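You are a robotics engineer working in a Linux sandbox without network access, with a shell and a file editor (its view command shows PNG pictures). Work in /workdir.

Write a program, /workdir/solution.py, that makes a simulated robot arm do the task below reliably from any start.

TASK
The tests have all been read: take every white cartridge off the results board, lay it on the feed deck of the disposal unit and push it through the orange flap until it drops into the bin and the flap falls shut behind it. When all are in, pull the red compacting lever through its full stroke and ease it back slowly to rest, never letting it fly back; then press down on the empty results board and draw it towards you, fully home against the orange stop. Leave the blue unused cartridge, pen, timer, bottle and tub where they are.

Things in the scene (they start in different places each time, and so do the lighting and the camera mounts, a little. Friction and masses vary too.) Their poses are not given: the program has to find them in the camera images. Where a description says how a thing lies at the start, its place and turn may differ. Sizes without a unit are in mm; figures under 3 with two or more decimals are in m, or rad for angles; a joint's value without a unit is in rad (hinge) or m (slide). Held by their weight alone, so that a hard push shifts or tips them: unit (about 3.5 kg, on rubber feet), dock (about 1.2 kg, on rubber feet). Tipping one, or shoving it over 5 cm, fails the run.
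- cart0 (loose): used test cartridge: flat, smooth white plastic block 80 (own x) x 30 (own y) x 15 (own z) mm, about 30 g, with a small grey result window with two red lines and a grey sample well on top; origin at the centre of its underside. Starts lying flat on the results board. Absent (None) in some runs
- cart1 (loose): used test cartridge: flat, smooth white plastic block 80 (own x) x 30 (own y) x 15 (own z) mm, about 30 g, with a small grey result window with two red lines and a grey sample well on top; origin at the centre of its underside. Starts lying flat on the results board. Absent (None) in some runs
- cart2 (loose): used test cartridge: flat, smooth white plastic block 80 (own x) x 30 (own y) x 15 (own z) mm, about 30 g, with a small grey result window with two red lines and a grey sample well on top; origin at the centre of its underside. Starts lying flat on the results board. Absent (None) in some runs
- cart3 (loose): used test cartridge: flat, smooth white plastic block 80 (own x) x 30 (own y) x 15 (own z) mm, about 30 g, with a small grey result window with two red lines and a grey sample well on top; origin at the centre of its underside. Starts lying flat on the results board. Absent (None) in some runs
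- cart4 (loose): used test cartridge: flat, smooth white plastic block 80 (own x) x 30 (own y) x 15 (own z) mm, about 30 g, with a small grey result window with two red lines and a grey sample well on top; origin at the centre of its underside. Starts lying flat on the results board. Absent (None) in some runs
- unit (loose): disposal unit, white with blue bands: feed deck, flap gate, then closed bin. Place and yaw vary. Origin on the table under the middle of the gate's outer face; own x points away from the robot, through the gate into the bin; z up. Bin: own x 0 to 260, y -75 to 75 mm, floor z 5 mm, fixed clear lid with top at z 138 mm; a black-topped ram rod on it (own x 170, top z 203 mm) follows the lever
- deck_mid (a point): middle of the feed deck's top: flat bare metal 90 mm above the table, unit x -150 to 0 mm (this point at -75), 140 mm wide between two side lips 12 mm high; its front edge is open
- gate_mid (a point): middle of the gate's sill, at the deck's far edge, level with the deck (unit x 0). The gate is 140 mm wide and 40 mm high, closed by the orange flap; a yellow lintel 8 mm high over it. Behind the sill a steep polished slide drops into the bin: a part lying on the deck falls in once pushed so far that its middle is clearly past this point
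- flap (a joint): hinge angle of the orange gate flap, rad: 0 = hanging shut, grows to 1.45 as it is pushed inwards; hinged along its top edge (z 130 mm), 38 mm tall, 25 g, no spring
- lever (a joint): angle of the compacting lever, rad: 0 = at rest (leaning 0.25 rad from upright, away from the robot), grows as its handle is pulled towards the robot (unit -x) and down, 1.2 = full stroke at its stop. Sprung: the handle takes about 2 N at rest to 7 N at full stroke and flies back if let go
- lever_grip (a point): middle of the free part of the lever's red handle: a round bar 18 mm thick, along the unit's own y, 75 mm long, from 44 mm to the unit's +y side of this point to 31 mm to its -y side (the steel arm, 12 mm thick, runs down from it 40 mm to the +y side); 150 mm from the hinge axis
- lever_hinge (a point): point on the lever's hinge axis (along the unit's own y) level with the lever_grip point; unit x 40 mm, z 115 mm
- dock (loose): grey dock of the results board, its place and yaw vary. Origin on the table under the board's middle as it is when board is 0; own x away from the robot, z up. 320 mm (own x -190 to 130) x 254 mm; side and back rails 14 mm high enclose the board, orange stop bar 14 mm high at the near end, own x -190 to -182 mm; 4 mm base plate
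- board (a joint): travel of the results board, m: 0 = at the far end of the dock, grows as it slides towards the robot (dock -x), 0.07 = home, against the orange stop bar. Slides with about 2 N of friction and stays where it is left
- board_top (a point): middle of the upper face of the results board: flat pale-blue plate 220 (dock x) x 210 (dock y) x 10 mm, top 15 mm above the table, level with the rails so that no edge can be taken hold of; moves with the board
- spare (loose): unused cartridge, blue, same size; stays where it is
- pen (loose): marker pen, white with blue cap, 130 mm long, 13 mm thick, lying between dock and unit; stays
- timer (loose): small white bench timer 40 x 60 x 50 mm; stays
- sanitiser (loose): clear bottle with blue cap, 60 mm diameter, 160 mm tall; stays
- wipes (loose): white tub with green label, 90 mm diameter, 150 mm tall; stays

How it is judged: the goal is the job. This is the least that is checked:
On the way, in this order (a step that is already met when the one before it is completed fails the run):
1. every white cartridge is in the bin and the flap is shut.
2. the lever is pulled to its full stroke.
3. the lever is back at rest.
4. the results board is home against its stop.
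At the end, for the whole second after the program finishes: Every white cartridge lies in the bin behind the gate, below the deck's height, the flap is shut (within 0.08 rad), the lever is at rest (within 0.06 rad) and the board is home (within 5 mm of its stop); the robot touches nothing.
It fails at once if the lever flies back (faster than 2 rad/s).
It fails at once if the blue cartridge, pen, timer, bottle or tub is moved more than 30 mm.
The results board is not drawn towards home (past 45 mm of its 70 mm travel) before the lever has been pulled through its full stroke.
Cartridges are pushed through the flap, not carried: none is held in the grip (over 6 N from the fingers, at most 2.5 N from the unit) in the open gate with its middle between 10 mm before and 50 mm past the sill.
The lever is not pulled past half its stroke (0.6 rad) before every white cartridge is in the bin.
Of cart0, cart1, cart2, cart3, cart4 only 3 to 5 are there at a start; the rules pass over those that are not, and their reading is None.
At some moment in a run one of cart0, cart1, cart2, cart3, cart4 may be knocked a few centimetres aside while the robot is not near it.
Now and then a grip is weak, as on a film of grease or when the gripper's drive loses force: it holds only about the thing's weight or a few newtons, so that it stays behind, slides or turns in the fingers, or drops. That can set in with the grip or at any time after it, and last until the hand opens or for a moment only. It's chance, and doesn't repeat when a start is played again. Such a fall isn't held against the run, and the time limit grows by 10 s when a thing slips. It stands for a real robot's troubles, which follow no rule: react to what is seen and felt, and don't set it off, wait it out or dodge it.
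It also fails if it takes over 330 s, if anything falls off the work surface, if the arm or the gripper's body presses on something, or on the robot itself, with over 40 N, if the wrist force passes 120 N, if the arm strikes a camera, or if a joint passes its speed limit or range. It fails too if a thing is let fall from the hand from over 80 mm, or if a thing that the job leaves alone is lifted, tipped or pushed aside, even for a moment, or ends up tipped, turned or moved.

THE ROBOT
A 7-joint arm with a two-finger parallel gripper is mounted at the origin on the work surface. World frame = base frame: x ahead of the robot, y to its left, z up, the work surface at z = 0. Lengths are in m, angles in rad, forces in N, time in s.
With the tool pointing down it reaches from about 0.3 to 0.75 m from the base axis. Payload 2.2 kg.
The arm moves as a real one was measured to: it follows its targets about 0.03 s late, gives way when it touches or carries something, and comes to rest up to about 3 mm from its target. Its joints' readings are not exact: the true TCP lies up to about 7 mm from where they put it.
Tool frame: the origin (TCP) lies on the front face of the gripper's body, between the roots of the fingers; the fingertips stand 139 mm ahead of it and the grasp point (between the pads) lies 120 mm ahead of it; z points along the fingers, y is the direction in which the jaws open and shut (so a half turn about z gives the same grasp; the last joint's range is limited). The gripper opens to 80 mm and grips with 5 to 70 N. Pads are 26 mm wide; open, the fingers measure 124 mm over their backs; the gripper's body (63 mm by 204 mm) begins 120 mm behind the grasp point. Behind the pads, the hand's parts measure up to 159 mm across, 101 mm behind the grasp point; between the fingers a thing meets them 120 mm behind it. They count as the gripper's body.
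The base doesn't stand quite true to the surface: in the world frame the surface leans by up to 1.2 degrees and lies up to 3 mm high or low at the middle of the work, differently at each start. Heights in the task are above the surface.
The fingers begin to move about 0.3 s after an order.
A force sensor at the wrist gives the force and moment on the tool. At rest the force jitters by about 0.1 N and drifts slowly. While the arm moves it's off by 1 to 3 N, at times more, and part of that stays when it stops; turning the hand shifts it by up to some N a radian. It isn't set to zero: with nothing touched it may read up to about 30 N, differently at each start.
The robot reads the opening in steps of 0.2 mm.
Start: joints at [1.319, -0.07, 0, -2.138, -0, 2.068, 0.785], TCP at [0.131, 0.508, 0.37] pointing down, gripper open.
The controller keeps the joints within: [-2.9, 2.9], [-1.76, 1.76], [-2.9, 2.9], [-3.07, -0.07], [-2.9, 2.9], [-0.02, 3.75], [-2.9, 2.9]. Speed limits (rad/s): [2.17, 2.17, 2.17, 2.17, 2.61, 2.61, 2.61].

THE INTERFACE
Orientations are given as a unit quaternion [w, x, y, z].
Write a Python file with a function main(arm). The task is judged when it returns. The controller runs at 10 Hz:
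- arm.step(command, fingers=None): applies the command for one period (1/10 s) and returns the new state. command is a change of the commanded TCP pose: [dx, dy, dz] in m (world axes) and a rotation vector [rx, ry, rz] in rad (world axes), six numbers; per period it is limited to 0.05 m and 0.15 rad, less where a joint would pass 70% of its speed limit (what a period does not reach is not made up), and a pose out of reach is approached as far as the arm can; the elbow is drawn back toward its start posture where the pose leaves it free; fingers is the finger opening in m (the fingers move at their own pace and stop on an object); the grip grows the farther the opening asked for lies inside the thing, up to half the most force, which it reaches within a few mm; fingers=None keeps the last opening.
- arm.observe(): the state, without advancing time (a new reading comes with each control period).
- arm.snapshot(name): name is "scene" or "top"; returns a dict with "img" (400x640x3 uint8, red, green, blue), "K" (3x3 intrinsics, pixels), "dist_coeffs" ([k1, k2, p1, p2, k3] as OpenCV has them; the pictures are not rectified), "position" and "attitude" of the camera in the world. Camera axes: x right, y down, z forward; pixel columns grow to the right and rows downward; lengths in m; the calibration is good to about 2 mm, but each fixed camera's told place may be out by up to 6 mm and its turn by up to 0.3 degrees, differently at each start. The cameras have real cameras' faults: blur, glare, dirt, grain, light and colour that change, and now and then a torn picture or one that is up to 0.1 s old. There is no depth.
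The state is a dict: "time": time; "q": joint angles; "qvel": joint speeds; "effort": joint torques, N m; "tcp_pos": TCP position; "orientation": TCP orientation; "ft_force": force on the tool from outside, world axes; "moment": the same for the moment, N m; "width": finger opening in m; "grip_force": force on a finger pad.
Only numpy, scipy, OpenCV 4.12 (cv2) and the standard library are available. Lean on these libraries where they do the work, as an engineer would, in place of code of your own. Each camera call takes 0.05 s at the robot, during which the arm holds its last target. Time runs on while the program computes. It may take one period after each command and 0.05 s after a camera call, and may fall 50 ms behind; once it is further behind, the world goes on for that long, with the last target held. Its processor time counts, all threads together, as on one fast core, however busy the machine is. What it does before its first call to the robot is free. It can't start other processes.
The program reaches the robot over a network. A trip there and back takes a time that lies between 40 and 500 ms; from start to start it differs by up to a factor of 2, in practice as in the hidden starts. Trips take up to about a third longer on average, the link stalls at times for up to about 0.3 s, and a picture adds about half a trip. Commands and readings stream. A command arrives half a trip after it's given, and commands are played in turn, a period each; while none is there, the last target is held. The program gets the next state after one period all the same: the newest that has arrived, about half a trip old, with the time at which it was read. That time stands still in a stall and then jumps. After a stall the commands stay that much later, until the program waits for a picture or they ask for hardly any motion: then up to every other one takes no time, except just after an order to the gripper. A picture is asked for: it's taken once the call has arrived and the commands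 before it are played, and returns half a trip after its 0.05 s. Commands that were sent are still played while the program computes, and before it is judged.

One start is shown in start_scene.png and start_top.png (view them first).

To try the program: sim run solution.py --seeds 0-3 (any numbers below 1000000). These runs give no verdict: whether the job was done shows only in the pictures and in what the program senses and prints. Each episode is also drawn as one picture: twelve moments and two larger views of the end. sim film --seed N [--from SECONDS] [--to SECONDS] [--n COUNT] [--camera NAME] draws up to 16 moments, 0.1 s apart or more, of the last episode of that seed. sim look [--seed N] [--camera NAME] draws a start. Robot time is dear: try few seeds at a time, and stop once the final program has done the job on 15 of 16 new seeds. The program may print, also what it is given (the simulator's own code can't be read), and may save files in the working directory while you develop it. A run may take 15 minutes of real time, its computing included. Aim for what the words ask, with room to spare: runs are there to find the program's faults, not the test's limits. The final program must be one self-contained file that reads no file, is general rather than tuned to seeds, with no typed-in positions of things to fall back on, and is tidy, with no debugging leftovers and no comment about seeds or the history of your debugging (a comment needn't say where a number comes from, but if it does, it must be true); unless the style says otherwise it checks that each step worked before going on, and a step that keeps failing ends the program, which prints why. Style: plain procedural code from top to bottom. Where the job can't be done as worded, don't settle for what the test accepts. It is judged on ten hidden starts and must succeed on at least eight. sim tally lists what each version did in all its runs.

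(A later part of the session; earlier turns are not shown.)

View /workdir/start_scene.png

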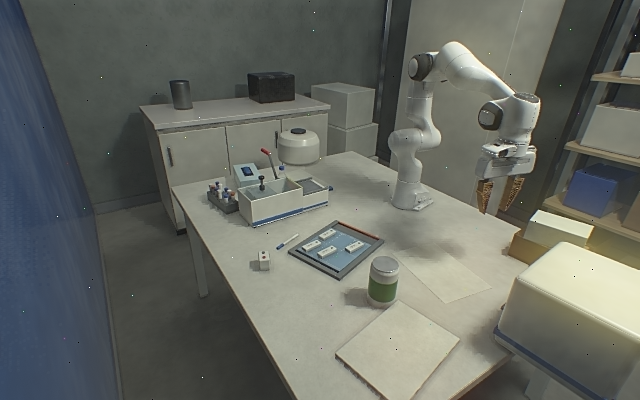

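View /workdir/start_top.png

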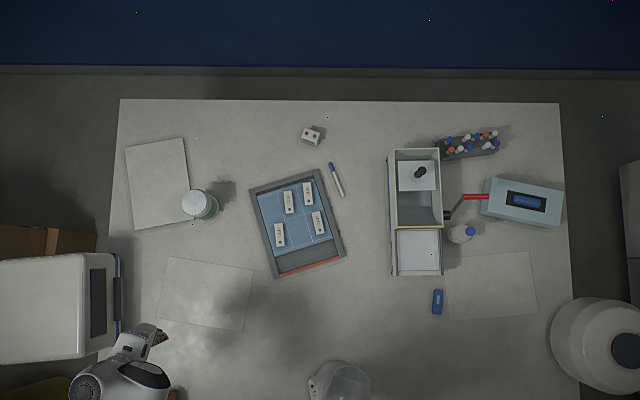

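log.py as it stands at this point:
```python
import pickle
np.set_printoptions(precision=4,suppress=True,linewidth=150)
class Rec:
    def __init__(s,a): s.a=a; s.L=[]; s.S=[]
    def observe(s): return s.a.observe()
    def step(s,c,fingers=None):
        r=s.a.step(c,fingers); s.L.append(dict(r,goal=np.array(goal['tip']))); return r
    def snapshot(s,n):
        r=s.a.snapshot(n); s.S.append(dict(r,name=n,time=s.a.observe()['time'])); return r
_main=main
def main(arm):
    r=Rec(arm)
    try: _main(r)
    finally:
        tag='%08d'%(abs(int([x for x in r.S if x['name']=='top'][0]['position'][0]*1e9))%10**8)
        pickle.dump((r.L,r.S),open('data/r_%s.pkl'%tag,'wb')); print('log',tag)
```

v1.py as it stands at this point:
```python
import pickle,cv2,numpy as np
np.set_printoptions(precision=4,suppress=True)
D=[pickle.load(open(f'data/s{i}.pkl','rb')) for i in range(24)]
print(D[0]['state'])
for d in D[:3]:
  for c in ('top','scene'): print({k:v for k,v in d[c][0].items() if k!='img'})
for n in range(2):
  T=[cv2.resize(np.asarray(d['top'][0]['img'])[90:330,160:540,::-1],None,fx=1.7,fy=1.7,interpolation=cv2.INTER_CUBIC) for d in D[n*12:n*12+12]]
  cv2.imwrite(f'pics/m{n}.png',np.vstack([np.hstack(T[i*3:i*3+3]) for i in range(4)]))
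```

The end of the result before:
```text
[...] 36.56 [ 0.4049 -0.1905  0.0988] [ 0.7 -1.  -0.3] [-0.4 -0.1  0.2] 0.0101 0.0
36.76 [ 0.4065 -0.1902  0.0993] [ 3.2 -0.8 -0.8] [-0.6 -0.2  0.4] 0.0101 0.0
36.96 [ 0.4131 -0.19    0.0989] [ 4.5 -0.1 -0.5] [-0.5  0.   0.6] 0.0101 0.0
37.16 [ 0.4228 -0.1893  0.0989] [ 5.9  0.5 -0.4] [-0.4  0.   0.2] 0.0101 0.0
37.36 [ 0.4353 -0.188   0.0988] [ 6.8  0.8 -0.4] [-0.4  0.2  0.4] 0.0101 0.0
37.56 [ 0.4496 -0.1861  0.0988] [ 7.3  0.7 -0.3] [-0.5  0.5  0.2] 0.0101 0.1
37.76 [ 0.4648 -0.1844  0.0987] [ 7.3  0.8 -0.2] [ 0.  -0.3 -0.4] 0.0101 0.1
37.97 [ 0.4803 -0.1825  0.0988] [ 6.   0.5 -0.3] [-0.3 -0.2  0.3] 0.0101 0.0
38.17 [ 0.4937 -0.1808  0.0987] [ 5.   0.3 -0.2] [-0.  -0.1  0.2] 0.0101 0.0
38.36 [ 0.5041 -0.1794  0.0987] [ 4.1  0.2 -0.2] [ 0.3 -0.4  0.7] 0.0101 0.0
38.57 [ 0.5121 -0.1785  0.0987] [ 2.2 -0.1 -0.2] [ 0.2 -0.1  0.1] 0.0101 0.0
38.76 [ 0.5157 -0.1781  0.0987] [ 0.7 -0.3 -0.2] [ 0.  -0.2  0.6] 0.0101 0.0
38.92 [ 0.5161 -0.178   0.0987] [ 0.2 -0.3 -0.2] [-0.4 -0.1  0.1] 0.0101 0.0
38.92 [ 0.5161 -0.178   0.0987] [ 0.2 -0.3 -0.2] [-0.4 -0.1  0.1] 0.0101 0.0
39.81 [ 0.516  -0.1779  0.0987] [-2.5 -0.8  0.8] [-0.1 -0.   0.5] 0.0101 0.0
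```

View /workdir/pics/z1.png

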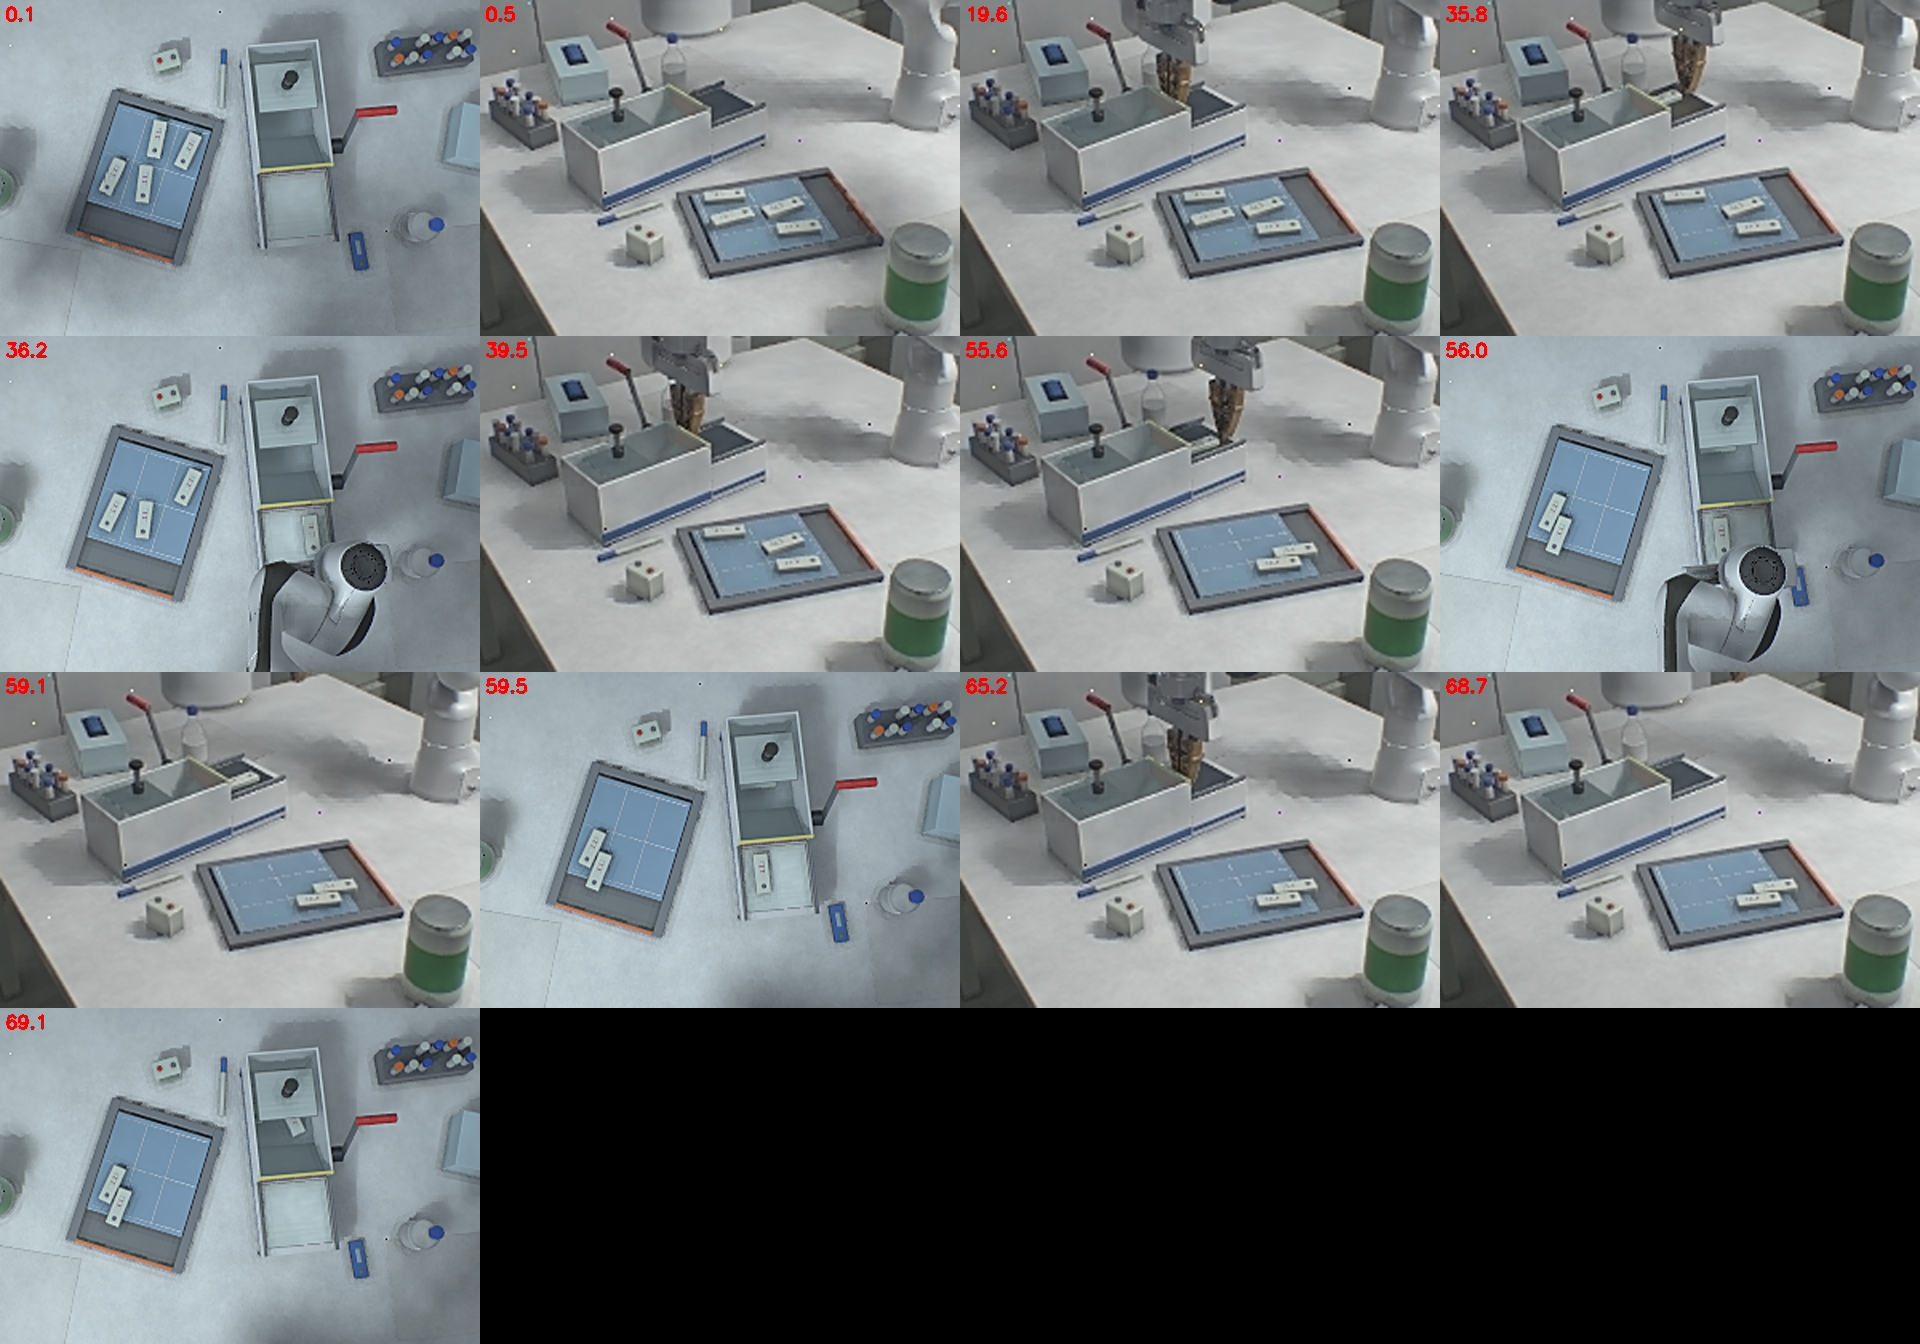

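```bash
cd /workdir; cat > solution.py <<'E'
"""Bin the used test cartridges, work the compacting lever, draw the results board home.

A pose is (x, y, yaw) on the bench.  Hand targets are for the point midway
between the fingertips.  Lengths are in m, angles in rad, forces in N.
"""
import cv2
import numpy as np
from scipy.spatial.transform import Rotation

cv2.setNumThreads(1)

# The robot
PERIOD = 0.1
FINGER_LENGTH = 0.139
PAD_HALF_WIDTH = 0.013
TRAVEL_Z = 0.22                               # fingertips clear all but the lever
LOOKOUT = np.array([0.20, -0.30, TRAVEL_Z])   # from here the arm hides none of the work
UP = np.array([0.0, 0.0, 1.0])

# The things, each in its own frame
CART_LENGTH, CART_WIDTH, CART_HEIGHT = 0.080, 0.030, 0.015
BOARD_Z, DECK_Z, LID_Z = 0.015, 0.090, 0.138
BOARD_TRAVEL = 0.070
HINGE_X, HINGE_Z, GRIP_Y, LEVER_RADIUS = 0.040, 0.115, -0.145, 0.150
LEVER_REST_LEAN, LEVER_STROKE = 0.25, 1.2
LAY_X = -0.070                                # where a cartridge is laid on the deck
LANES = (-0.030, 0.030, 0.0)                  # used in turn, so that no pile builds up

# Level rectangles to look for: colour, centre x, centre y, height, length, width
LINTEL = ("yellow", 0.0025, 0.0, LID_Z, 0.006, 0.150)
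HANDLE = ("red", 0.077, -0.138, 0.260, 0.018, 0.075)
STOP = ("red", -0.186, 0.0, 0.014, 0.008, 0.212)
DOCK = ("dark", -0.030, 0.0, 0.014, 0.320, 0.254)
BOARD = ("blue", 0.0, 0.0, BOARD_Z, 0.220, 0.210)

target = {}   # the commanded fingertip position ("tip") and orientation ("rot")


# ---------------------------------------------------------------- geometry

def to_world(pose, x, y, z):
    c, s = np.cos(pose[2]), np.sin(pose[2])
    return np.stack(np.broadcast_arrays(pose[0] + c * x - s * y, pose[1] + s * x + c * y, z), -1)


def to_local(pose, point):
    c, s = np.cos(pose[2]), np.sin(pose[2])
    dx, dy = point[..., 0] - pose[0], point[..., 1] - pose[1]
    return c * dx + s * dy, c * dy - s * dx


def heading(yaw):
    return np.array([np.cos(yaw), np.sin(yaw), 0.0])


def fold(angle):
    """The same line direction, within a quarter turn of zero."""
    return (angle + np.pi / 2) % np.pi - np.pi / 2


def grid(half_x, half_y, cell):
    nx, ny = int(round(half_x / cell)), int(round(half_y / cell))
    return np.meshgrid(np.arange(-nx, nx + 1) * cell, np.arange(-ny, ny + 1) * cell, indexing="ij")


def box(x, y, length, width, cell):
    """The share of each grid cell that a centred rectangle covers."""
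    return (np.clip((length / 2 - abs(x)) / cell + 0.5, 0, 1)
            * np.clip((width / 2 - abs(y)) / cell + 0.5, 0, 1))


def box_distance(pose, length, width, points):
    """Distance in plan from points to a rectangle, negative inside it."""
    x, y = to_local(pose, points)
    dx, dy = abs(x) - length / 2, abs(y) - width / 2
    return np.hypot(np.maximum(dx, 0), np.maximum(dy, 0)) + np.minimum(np.maximum(dx, dy), 0)


# ---------------------------------------------------------------- seeing

def look(arm, camera):
    """The median of three pictures, white-balanced on the bench and split into colours."""
    shots = [arm.snapshot(camera) for _ in range(3)]
    img = np.median([shot["img"] for shot in shots], axis=0).astype(np.float32)
    img /= np.median(img[120:320, 200:480].reshape(-1, 3), axis=0)
    r, g, b = cv2.split(img)
    return dict(shots[0], img=img, white=r, dark=-g, red=np.maximum(r - np.maximum(g, b), 0),
                yellow=np.maximum(np.minimum(r, g) - b, 0), blue=np.maximum(b - r, 0),
                axes=Rotation.from_quat(shots[0]["attitude"], scalar_first=True).as_matrix())


def sample(view, colour, points):
    """A colour's values at a grid of world points."""
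    cam = ((points - view["position"]) @ view["axes"]).astype(np.float32)
    x, y = cam[..., 0] / cam[..., 2], cam[..., 1] / cam[..., 2]
    k1, k2, p1, p2, k3 = map(float, view["dist_coeffs"])
    r2 = x * x + y * y
    radial = 1 + r2 * (k1 + r2 * (k2 + r2 * k3))
    u = x * radial + 2 * p1 * x * y + p2 * (r2 + 2 * x * x)
    v = y * radial + 2 * p2 * x * y + p1 * (r2 + 2 * y * y)
    K = np.float32(view["K"])
    return cv2.remap(view[colour], K[0, 0] * u + K[0, 2], K[1, 1] * v + K[1, 2],
                     cv2.INTER_LINEAR, borderMode=cv2.BORDER_REPLICATE)


def edge_contrasts(view, patch, pose, reach, cell):
    """For each edge of a patch, inside minus outside, at every shift of the pose within reach."""
    colour, px, py, pz, length, width = patch
    rim = 0.006
    x, y = grid(length / 2 + rim, width / 2 + rim, cell)
    gx, gy = grid(round(reach[0] / cell) * cell + x.max(), round(reach[1] / cell) * cell + y.max(), cell)
    plan = sample(view, colour, to_world(pose, gx + px, gy + py, pz))
    maps = []
    for across, along, depth, span in ((x, y, length, width), (-x, y, length, width),
                                       (y, x, width, length), (-y, x, width, length)):
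        inner = box(across - (depth - rim) / 2, along, rim, span, cell)
        outer = box(across - (depth + rim) / 2, along, rim, span, cell)
        kernel = np.float32(inner / inner.sum() - outer / outer.sum())
        maps.append(cv2.matchTemplate(plan, kernel, cv2.TM_CCORR))
    return maps


def outline_score(view, patches, pose, reach, cell):
    """High only where nearly all edges of the patches show: a softened geometric mean."""
    soft = 0.03
    edges = np.concatenate([edge_contrasts(view, patch, pose, reach, cell) for patch in patches])
    return np.exp(np.log(np.maximum(edges, 0) + soft).mean(axis=0)) - soft


def fit(view, patches, pose, reach, cell, turns):
    """The best pose for a thing made of patches, near a given pose, and its score."""
    x, y = grid(*reach, cell)
    fits = []
    for turn in turns:
        frame = (pose[0], pose[1], pose[2] + turn)
        score = outline_score(view, patches, frame, reach, cell)
        i = np.unravel_index(score.argmax(), score.shape)
        fits.append((to_world(frame, x[i], y[i], frame[2]), float(score[i])))
    return max(fits, key=lambda found: found[1])


def refine(view, patches, pose):
    pose, _ = fit(view, patches, pose, (0.02, 0.04), 0.002, np.linspace(-0.06, 0.06, 9))
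    return fit(view, patches, pose, (0.005, 0.005), 0.001, np.linspace(-0.02, 0.02, 11))


def locate(view, patches, name):
    """Search all of the bench within the arm's reach for a thing."""
    pose, _ = fit(view, patches, (0.5, 0.0, 0.0), (0.32, 0.48), 0.004, np.linspace(-0.7, 0.7, 36))
    pose, score = refine(view, patches, pose)
    if score < 0.08:
        raise RuntimeError(f"the {name} cannot be found in the picture")
    return pose


def board_travel(view, dock):
    board, _ = fit(view, [BOARD], dock, (0.085, 0.003), 0.001, [0.0])
    return -float(to_local(dock, board)[0])


def cart_patch(colour, floor):
    return (colour, 0.0, 0.0, floor + CART_HEIGHT, CART_LENGTH, CART_WIDTH)


def carts_on_dock(view, dock):
    """Poses of the cartridges on the board or elsewhere on the dock."""
    patch, cell, reach = cart_patch("white", BOARD_Z), 0.003, (0.20, 0.20)
    middle = to_world(dock, DOCK[1], 0.0, dock[2])
    x, y = grid(*reach, cell)
    peaks = []
    for yaw in np.linspace(-np.pi / 2, np.pi / 2, 32, endpoint=False):
        frame = (middle[0], middle[1], yaw)
        score = outline_score(view, [patch], frame, reach, cell)
        poses = to_world(frame, x, y, yaw)
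        keep = ((score == cv2.dilate(score, np.ones((7, 7)))) & (score > 0.12)
                & (box_distance(middle, *DOCK[4:], poses) < 0))
        peaks += zip(score[keep], poses[keep])
    carts = []
    for score, pose in sorted(peaks, key=lambda peak: -peak[0]):
        core = to_world(pose, *grid(0.032, 0.008, 0.004), patch[3])
        if all(box_distance(cart, CART_LENGTH, CART_WIDTH, core).min() > 0 for cart in carts):
            carts.append(fit(view, [patch], pose, (0.004, 0.004), 0.001, np.linspace(-0.1, 0.1, 11))[0])
    return carts


# ---------------------------------------------------------------- moving

def hand(yaw):
    """Fingers straight down, jaws opening across the given heading."""
    return Rotation.from_euler("xz", [np.pi, yaw])


def hand_rot(state):
    return Rotation.from_quat(state["orientation"], scalar_first=True)


def hand_tip(state):
    return state["tcp_pos"] + hand_rot(state).apply(FINGER_LENGTH * UP)


def command(arm, tip, rot):
    """Send the hand to a nearby pose in one period."""
    fingers = FINGER_LENGTH * UP
    shift = (tip - rot.apply(fingers)) - (target["tip"] - target["rot"].apply(fingers))
    turn = (rot * target["rot"].inv()).as_rotvec()
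    target.update(tip=tip, rot=rot)
    return arm.step(np.r_[shift, turn])


def settle(arm, at_least=0.25):
    """Hold still until fresh readings show the arm and the fingers at rest."""
    state = arm.observe()
    until = state["time"] + at_least
    for _ in range(30):
        last, state = state, arm.step(np.zeros(6))
        if (state["time"] > max(until, last["time"]) and np.abs(state["qvel"]).max() < 0.02
                and abs(state["width"] - last["width"]) < 0.0005):
            break
    return state


def set_fingers(arm, opening):
    arm.step(np.zeros(6), opening)
    return settle(arm, 0.6)


def move(arm, tip, rot=None, speed=0.25, carry_on=None):
    """Move smoothly along a line.  Returns False if carry_on(state) cut the move short."""
    start, start_rot = target["tip"], target["rot"]
    turn = np.zeros(3) if rot is None else (rot * start_rot.inv()).as_rotvec()
    length = np.linalg.norm(tip - start)
    steps = int(max(length / speed, np.linalg.norm(turn) / 0.6, np.sqrt(length / 0.15)) / PERIOD) + 1
    for share in (1 - np.cos(np.linspace(0, np.pi, steps + 1)[1:])) / 2:
        state = command(arm, start + share * (tip - start), Rotation.from_rotvec(share * turn) * start_rot)
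        if carry_on and not carry_on(state):
            return False
    return True


def arrive(arm, tip, rot):
    """Move through free space and make sure that the hand got there."""
    for _ in range(3):
        move(arm, tip, rot)
        state = settle(arm)
        if np.linalg.norm(hand_tip(state) - tip) < 0.005 and (hand_rot(state) * rot.inv()).magnitude() < 0.03:
            return
        target.update(tip=hand_tip(state), rot=hand_rot(state))
    raise RuntimeError(f"the hand cannot reach {np.round(tip, 3)}")


def rise(arm, z):
    move(arm, np.r_[target["tip"][:2], max(z, target["tip"][2])])


def touch(arm, direction, reach, what):
    """Creep on until something is felt.  Returns where the fingertips are then."""
    free = settle(arm)["ft_force"]
    step = 0.015 * PERIOD
    for _ in range(int(reach / step)):
        state = command(arm, target["tip"] + step * direction, target["rot"])
        if (free - state["ft_force"]) @ direction > 3.0:
            state = settle(arm)
            if (free - state["ft_force"]) @ direction > 3.0:
                return hand_tip(state)
    raise RuntimeError(f"the {what} was not felt where it was seen")


def stand_back(arm):
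    """Take the arm out of the way and look at the bench from above."""
    rise(arm, TRAVEL_Z)
    arrive(arm, LOOKOUT, hand(0.0))
    return look(arm, "top")


def feel_unit(arm, unit):
    """Touch the deck, both its lips and the lintel.

    Returns what to add to a pose seen from above to get it as the arm measures
    it, and the deck's height as the arm measures it.
    """
    ahead, left = heading(unit[2]), heading(unit[2] + np.pi / 2)
    arm.step(np.zeros(6), 0.070)
    arrive(arm, to_world(unit, -0.05, 0.0, TRAVEL_Z), hand(unit[2]))
    move(arm, to_world(unit, -0.05, 0.0, DECK_Z + 0.02))
    deck_z = touch(arm, -UP, 0.045, "deck")[2]
    lips = []
    for side in (left, -left):
        move(arm, to_world(unit, -0.05, 0.0, deck_z + 0.005))
        lips.append(to_local(unit, touch(arm, side, 0.06, "deck's lip"))[1])
    move(arm, to_world(unit, -0.04, np.mean(lips), deck_z + 0.008))
    gate = to_local(unit, touch(arm, ahead, 0.06, "lintel"))[0] + PAD_HALF_WIDTH
    move(arm, to_world(unit, -0.05, np.mean(lips), deck_z + 0.02))
    return gate * ahead + np.mean(lips) * left, deck_z


# ---------------------------------------------------------------- cartridges

def unit_blocks(unit):
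    """The unit as obstacles: pose, length, width, height."""
    return [(to_world(unit, x, y, unit[2]), length, width, top) for x, y, length, width, top in (
        (0.130, 0.0, 0.260, 0.150, LID_Z), (-0.075, 0.0, 0.150, 0.150, DECK_Z),
        (-0.075, 0.0725, 0.150, 0.005, 0.102), (-0.075, -0.0725, 0.150, 0.005, 0.102),
        (0.170, 0.0, 0.030, 0.030, 0.203))]


def finger_room(pose, opening, floor, obstacles):
    """The least gap between the obstacles and the wedge-shaped fingers standing at a pose."""
    room = 1.0
    for where, length, width, top in obstacles:
        if top > floor + 0.003:
            back = opening / 2 + np.linspace(0, 0.004 + 0.3 * (top - floor), 5)
            x, y = np.meshgrid(np.linspace(-PAD_HALF_WIDTH, PAD_HALF_WIDTH, 7), np.r_[back, -back])
            room = min(room, box_distance(where, length, width, to_world(pose, x, y, 0.0)).min())
    return room


def plan_grasp(cart, floor, obstacles):
    """The roomiest way to take a cartridge across its width, near its middle if possible."""
    plans = []
    for along in (0.0, 0.01, -0.01, 0.02, -0.02, 0.03, -0.03):
        for opening, aside in ((0.052, 0.0), (0.046, 0.0), (0.046, 0.004), (0.046, -0.004), (0.040, 0.0)):
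            pose = to_world(cart, along, aside, cart[2])
            room = min(finger_room(pose, opening, floor, obstacles), (opening - CART_WIDTH) / 2 - abs(aside))
            plans.append(dict(cart=cart, floor=floor, obstacles=obstacles, pose=pose, along=along,
                              opening=opening, room=room, merit=room - 0.15 * abs(along)))
    return max(plans, key=lambda plan: plan["merit"])


def holds_cart(state):
    return 0.011 < state["width"] < CART_WIDTH + 0.004


def pick(arm, plan, shift, deck_z):
    """Grip a cartridge.  Returns whether it is held firmly."""
    pose = plan["pose"] + shift
    arm.step(np.zeros(6), plan["opening"])
    arrive(arm, to_world(pose, 0, 0, TRAVEL_Z), hand(pose[2]))
    move(arm, to_world(pose, 0, 0, plan["floor"] + deck_z - DECK_Z + 0.028))
    floor_z = touch(arm, -UP, 0.06, "surface under the cartridge")[2]
    move(arm, to_world(pose, 0, 0, floor_z + 0.002))
    state = set_fingers(arm, 0.005)
    if holds_cart(state) and state["grip_force"] > 15:
        return True
    set_fingers(arm, plan["opening"])
    return False


def lay_on_deck(arm, unit, deck_z, lane, along):
    """Carry the held cartridge round the bin and set it down.  Returns whether it got there."""
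    free = arm.observe()["ft_force"]

    def going_well(state):
        return holds_cart(state) and np.linalg.norm(state["ft_force"] - free) < 12

    x, z = LAY_X + along, max(deck_z, target["tip"][2]) + 0.035
    route = ((np.r_[target["tip"][:2], z], None),
             (to_world(unit, x, to_local(unit, target["tip"])[1], z), hand(unit[2])),
             (to_world(unit, x, lane, z), None),
             (to_world(unit, x, lane, deck_z + 0.012), None))
    if not all(move(arm, tip, rot, carry_on=going_well) for tip, rot in route):
        if holds_cart(settle(arm)):
            move(arm, hand_tip(arm.observe()))
            touch(arm, -UP, 0.2, "surface to put the snagged cartridge on")
            set_fingers(arm, 0.045)
        return False
    laid_z = touch(arm, -UP, 0.03, "deck")[2]
    move(arm, to_world(unit, x, lane, laid_z + 0.001))
    laid = holds_cart(arm.observe())
    set_fingers(arm, 0.045)
    return laid and laid_z < deck_z + 0.012


def push_through(arm, unit, deck_z, lane, start_x):
    """Get behind the cartridge and push it in with the edges of the nearly shut fingers."""
    z = deck_z + 0.005
    move(arm, to_world(unit, start_x, lane, z), speed=0.1)
    state = set_fingers(arm, 0.010)
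    if state["width"] > 0.012:
        set_fingers(arm, 0.045)
        return False
    done = move(arm, to_world(unit, -PAD_HALF_WIDTH - 0.003, lane, z), speed=0.05,
                carry_on=lambda now: np.linalg.norm(now["ft_force"] - state["ft_force"]) < 10)
    settle(arm)
    move(arm, target["tip"] - 0.03 * heading(unit[2]))
    return done


# ---------------------------------------------------------------- lever

def lever_pose(unit, deck_z, angle, depth):
    """Hand pose with the handle `depth` behind the fingertips.

    The jaws shut along the handle's path and the hand leans with the lever, so
    the spring presses the handle into a pad.
    """
    ahead = heading(unit[2])
    swing, lean = angle - LEVER_REST_LEAN, 0.1 + 0.4 * angle
    hinge = to_world(unit, HINGE_X, GRIP_Y, HINGE_Z + deck_z - DECK_Z)
    handle = hinge + LEVER_RADIUS * (np.cos(swing) * UP - np.sin(swing) * ahead)
    rot = Rotation.from_rotvec(lean * np.cross(ahead, UP)) * hand(unit[2] - np.pi / 2)
    return handle + rot.apply(depth * UP), rot


def holds_handle(state):
    return 0.012 < state["width"] < 0.022 and state["grip_force"] > 12


def stroke_lever(arm, unit, deck_z):
    """Grip the handle, pull it until its stop is felt, ease it back and let go.

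    Returns whether the stop was reached.
    """
    depth = 0.024
    tip, rot = lever_pose(unit, deck_z, 0.0, depth)
    above = lever_pose(unit, deck_z, 0.0, -0.05)[0]
    arm.step(np.zeros(6), 0.05)
    rise(arm, above[2])
    arrive(arm, above, rot)
    arrive(arm, tip, rot)
    free = arm.observe()["ft_force"]
    state = set_fingers(arm, 0.005)

    angle, spring, at_stop = 0.0, 0.0, False
    while holds_handle(state) and not at_stop and angle < LEVER_STROKE + 0.15:
        swing = angle - LEVER_REST_LEAN
        load = (state["ft_force"] - free) @ (np.cos(swing) * heading(unit[2]) + np.sin(swing) * UP)
        if angle < LEVER_STROKE - 0.05:
            if load > 18:
                break
            spring += 0.3 * (load - spring)
        at_stop = angle > LEVER_STROKE and load > spring + 4.5
        angle += np.clip(min(angle / 2, (LEVER_STROKE - 0.05 - angle) / 4), 0.008, 0.035)
        state = command(arm, *lever_pose(unit, deck_z, angle, depth))
    settle(arm)

    for share in (1 + np.cos(np.linspace(0, np.pi, 10 + int(angle / 0.03)))) / 2:
        command(arm, *lever_pose(unit, deck_z, share * angle, depth))
    settle(arm)
    set_fingers(arm, 0.06)
    move(arm, above)
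    move(arm, np.r_[LOOKOUT[:2], above[2]], hand(0.0))
    return at_stop


def compact(arm, unit, shift, deck_z):
    for _ in range(4):
        at_stop = stroke_lever(arm, unit + shift, deck_z)
        view = stand_back(arm)
        unit, _ = refine(view, [LINTEL, HANDLE], unit)
        if fit(view, [HANDLE], unit, (0.003, 0.003), 0.001, [0.0])[1] < 0.08:
            raise RuntimeError("the lever has not come back to rest")
        if at_stop:
            return
        print("The lever did not reach its stop; trying again.")
    raise RuntimeError("the lever could not be pulled through its full stroke")


# ---------------------------------------------------------------- board

def press_and_slide(arm, tip, yaw, slide, press, what):
    """Press the fingertips on a surface at about `tip` and draw them along by `slide`."""
    arrive(arm, np.r_[tip[:2], TRAVEL_Z], hand(yaw))
    move(arm, tip + 0.02 * UP)
    free = settle(arm)["ft_force"]
    touch(arm, -UP, 0.06, what)
    state = arm.observe()
    steps = int(np.linalg.norm(slide) / (0.025 * PERIOD)) + 1
    for advance in [np.zeros(3)] * 6 + [slide / steps] * steps + [np.zeros(3)] * 3:
        give = np.clip(1e-4 * (state["ft_force"][2] - free[2] - press), -0.001, 0.001)
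        state = command(arm, target["tip"] + advance + give * UP, target["rot"])
    move(arm, hand_tip(state) + 0.003 * UP, speed=0.02)


def draw_board_home(arm, dock, shift, deck_z):
    for attempt in range(5):
        view = stand_back(arm)
        dock, _ = refine(view, [STOP, DOCK], dock)
        travel = board_travel(view, dock)
        if travel > BOARD_TRAVEL - 0.0025:
            return
        if attempt < 4:
            arm.step(np.zeros(6), 0.02)
            press_and_slide(arm, to_world(dock + shift, 0.02 - travel, 0.0, BOARD_Z + deck_z - DECK_Z), dock[2],
                            -(BOARD_TRAVEL - travel + 0.006) * heading(dock[2]), 10 + 3 * attempt, "board")
    raise RuntimeError("the results board will not slide home")
E
cat > log.py <<'E'


import pickle
np.set_printoptions(precision=4,suppress=True,linewidth=150)
class Rec:
    def __init__(s,a): s.a=a; s.L=[]; s.S=[]
    def observe(s): return s.a.observe()
    def step(s,c,fingers=None):
        r=s.a.step(c,fingers); s.L.append(dict(r,goal=np.array(target['tip']))); return r
    def snapshot(s,n):
        r=s.a.snapshot(n); s.S.append(dict(r,name=n,time=s.a.observe()['time'])); return r
_main=main
def _wrap(n,arm):
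    f=globals()[n]
    def g(*a,**k):
        r=f(*a,**k)
        x=''
        if n=='pick': x='along %.2f open %.3f room %.4f'%(a[1]['along'],a[1]['opening'],a[1]['room'])
        print('%.1f'%arm.observe()['time'],n,len(r) if isinstance(r,list) else r,x); return r
    globals()[n]=g
def main(arm):
    r=Rec(arm)
    for n in TRACE.split():
        if n in globals(): _wrap(n,arm)
    try: _main(r)
    finally:
        tag='%08d'%(abs(int([x for x in r.S if x['name']=='top'][0]['position'][0]*1e9))%10**8)
        pickle.dump((r.L,r.S),open('data/r_%s.pkl'%tag,'wb')); print('log',tag)
TRACE='feel_unit pick lay_on_deck push_through stroke_lever board_travel find_stray drag_clear'
E
cat > off.py <<'E'
import pickle,time,sys
import solution as S
from solution import *
np.set_printoptions(precision=4,suppress=True,linewidth=170)
class Fake:
    def __init__(s,shots): s.s=list(shots)
    def snapshot(s,n): return s.s.pop(0)
def mk(shots): return look(Fake(shots),'')
def groups(S):
    G=[]
    for s in S:
        if G and G[-1][0]['name']==s['name'] and len(G[-1])<3: G[-1].append(s)
        else: G.append([s])
    return G
def run_views(tag,name='top'): return [mk(g) for g in groups(pickle.load(open(f'data/r_{tag}.pkl','rb'))[1]) if g[0]['name']==name]
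E
cat > v6.py <<'E'
from off import *
truth=[3,4,3,4,3,4,3,3,4,5,4,3,4,4,5,3,4,5,4,4,3,4,5,3,2]
for i in range(25):
    v=mk(pickle.load(open(f'data/s{i}.pkl','rb'))['top']) if i<24 else run_views('88623762')[-1]
    t=time.process_time(); u=locate(v,[LINTEL,HANDLE],''); k=locate(v,[STOP,DOCK],''); t1=time.process_time()
    C=carts_on_dock(v,k); t2=time.process_time()
    print(i,u,round(refine(v,[LINTEL,HANDLE],u)[1],2),k,round(refine(v,[STOP,DOCK],k)[1],2),'%.3f'%board_travel(v,k),len(C)==truth[i],np.array([fit(v,[cart_patch('white',.015)],c,(0,0),.001,[0])[1] for c in C]).round(2),'%.2f %.2f'%(t1-t,t2-t1))
E
sed -i 's/score > 0.12/score > 0.05/' solution.py; python3 v6.py;  sed -i 's/score > 0.05/score > 0.12/' solution.py
```

```text
0 [ 0.5389 -0.1135 -0.115 ] 0.39 [0.601 0.185 0.096] 0.16 0.005 False [0.37 0.24 0.2  0.06 0.05 0.06] 1.81 0.39
1 [ 0.5263 -0.1421  0.119 ] 0.4 [ 0.5474  0.1509 -0.279 ] 0.2 0.007 False [0.57 0.54 0.46 0.47 0.09 0.07 0.08 0.07 0.07 0.07 0.07] 1.64 0.68
2 [ 0.5467 -0.1853  0.096 ] 0.31 [ 0.6096  0.1659 -0.348 ] 0.17 -0.000 False [0.59 0.57 0.54 0.1  0.08 0.07 0.07 0.07 0.06 0.06 0.06 0.06] 1.79 0.72
3 [ 0.4709 -0.2161  0.052 ] 0.31 [0.511  0.2854 0.271 ] 0.16 0.002 False [0.55 0.55 0.54 0.57 0.11 0.08 0.07 0.07 0.07 0.06 0.07 0.06 0.05] 1.71 0.84
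4 [ 0.5692 -0.1517 -0.1   ] 0.32 [0.5852 0.2418 0.02  ] 0.21 0.010 False [0.47 0.38 0.36 0.08] 1.80 0.33
5 [ 0.5876 -0.0188 -0.016 ] 0.33 [0.596  0.3002 0.003 ] 0.24 0.007 False [0.49 0.49 0.47 0.41 0.07 0.07 0.06 0.06 0.06 0.06] 1.88 0.64
6 [ 0.5582 -0.1478 -0.045 ] 0.32 [ 0.6027  0.2189 -0.252 ] 0.21 -0.000 False [0.43 0.42 0.44 0.07 0.07 0.06] 1.76 0.46
7 [ 0.5719 -0.1386 -0.071 ] 0.34 [0.5958 0.209  0.035 ] 0.18 0.007 False [0.56 0.53 0.5  0.08 0.08 0.08 0.07 0.07] 1.80 0.52
8 [ 0.5473 -0.1151  0.009 ] 0.36 [ 0.5289  0.1475 -0.049 ] 0.19 0.009 False [0.57 0.56 0.54 0.52 0.11 0.06 0.06 0.05 0.05 0.05] 1.76 0.66
9 [ 0.5023 -0.1541  0.075 ] 0.26 [ 0.4965  0.2263 -0.176 ] 0.16 0.001 False [0.41 0.38 0.36 0.36 0.35 0.09 0.08 0.08 0.07 0.06 0.06 0.06] 1.99 0.72
10 [ 0.5208 -0.1801  0.079 ] 0.39 [ 0.5498  0.1815 -0.357 ] 0.14 0.007 False [0.62 0.64 0.59 0.62 0.09 0.08 0.08 0.08 0.07 0.07 0.06 0.05 0.05] 1.82 0.82
11 [ 0.45   -0.2282 -0.119 ] 0.22 [ 0.5369  0.1453 -0.02  ] 0.17 0.011 False [0.37 0.29 0.28 0.08 0.06 0.06] 1.89 0.41
12 [ 0.6166 -0.0611 -0.075 ] 0.36 [0.54  0.273 0.374] 0.14 0.001 False [0.51 0.53 0.53 0.51 0.1  0.08 0.07 0.06 0.06 0.06 0.06] 1.83 0.73
13 [ 0.5671 -0.1333 -0.052 ] 0.33 [ 0.5793  0.1664 -0.008 ] 0.18 0.009 False [0.51 0.46 0.47 0.45 0.08 0.08 0.07 0.06 0.06] 1.90 0.63
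14 [ 0.4835 -0.2358  0.089 ] 0.26 [0.4976 0.3003 0.362 ] 0.16 0.003 False [0.53 0.46 0.46 0.46 0.42 0.08 0.08 0.05 0.06] 1.81 0.61
15 [ 0.4897 -0.1326 -0.108 ] 0.31 [ 0.4967  0.1328 -0.173 ] 0.18 0.003 False [0.48 0.46 0.45 0.09 0.07 0.06 0.06 0.06 0.06 0.05 0.05] 1.82 0.67
16 [ 0.4537 -0.2398  0.111 ] 0.35 [0.624 0.116 0.096] 0.2 0.010 False [0.51 0.53 0.51 0.49 0.1  0.1  0.07 0.07 0.06] 1.84 0.66
17 [ 0.5378 -0.1118 -0.035 ] 0.34 [0.5139 0.2564 0.384 ] 0.18 0.007 False [0.51 0.48 0.47 0.47 0.45 0.09 0.09 0.07 0.07 0.06 0.06] 1.88 0.76
18 [ 0.5467 -0.1831  0.009 ] 0.28 [ 0.5619  0.2307 -0.064 ] 0.23 0.009 False [0.45 0.44 0.39 0.4  0.07 0.06] 1.95 0.50
19 [ 0.5738 -0.0155 -0.108 ] 0.3 [0.5869 0.338  0.18  ] 0.17 0.004 False [0.5  0.49 0.47 0.47 0.08 0.06 0.06 0.06 0.06] 1.87 0.61
20 [ 0.5302 -0.2125  0.005 ] 0.27 [ 0.5897  0.1231 -0.268 ] 0.2 0.007 False [0.49 0.42 0.41 0.08 0.08 0.06] 1.80 0.47
21 [ 0.5168 -0.1169  0.104 ] 0.31 [0.5023 0.2168 0.245 ] 0.17 0.003 False [0.46 0.44 0.44 0.4  0.1  0.09 0.08 0.08 0.06 0.05 0.05] 1.88 0.76
22 [ 0.5218 -0.2461  0.041 ] 0.3 [0.5241 0.2874 0.376 ] 0.13 0.001 False [0.48 0.46 0.46 0.45 0.44 0.07 0.07 0.07] 1.88 0.61
23 [ 0.5105 -0.1357 -0.096 ] 0.29 [ 0.6473  0.2146 -0.412 ] 0.18 0.008 False [0.53 0.54 0.53 0.1  0.07 0.07 0.07 0.06 0.05] 1.83 0.59
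24 [ 0.5263 -0.1421  0.119 ] 0.36 [ 0.5474  0.1509 -0.279 ] 0.24 0.007 False [0.49 0.44 0.08 0.07 0.07 0.07 0.07 0.06 0.06 0.06 0.06 0.06] 1.82 0.67
```

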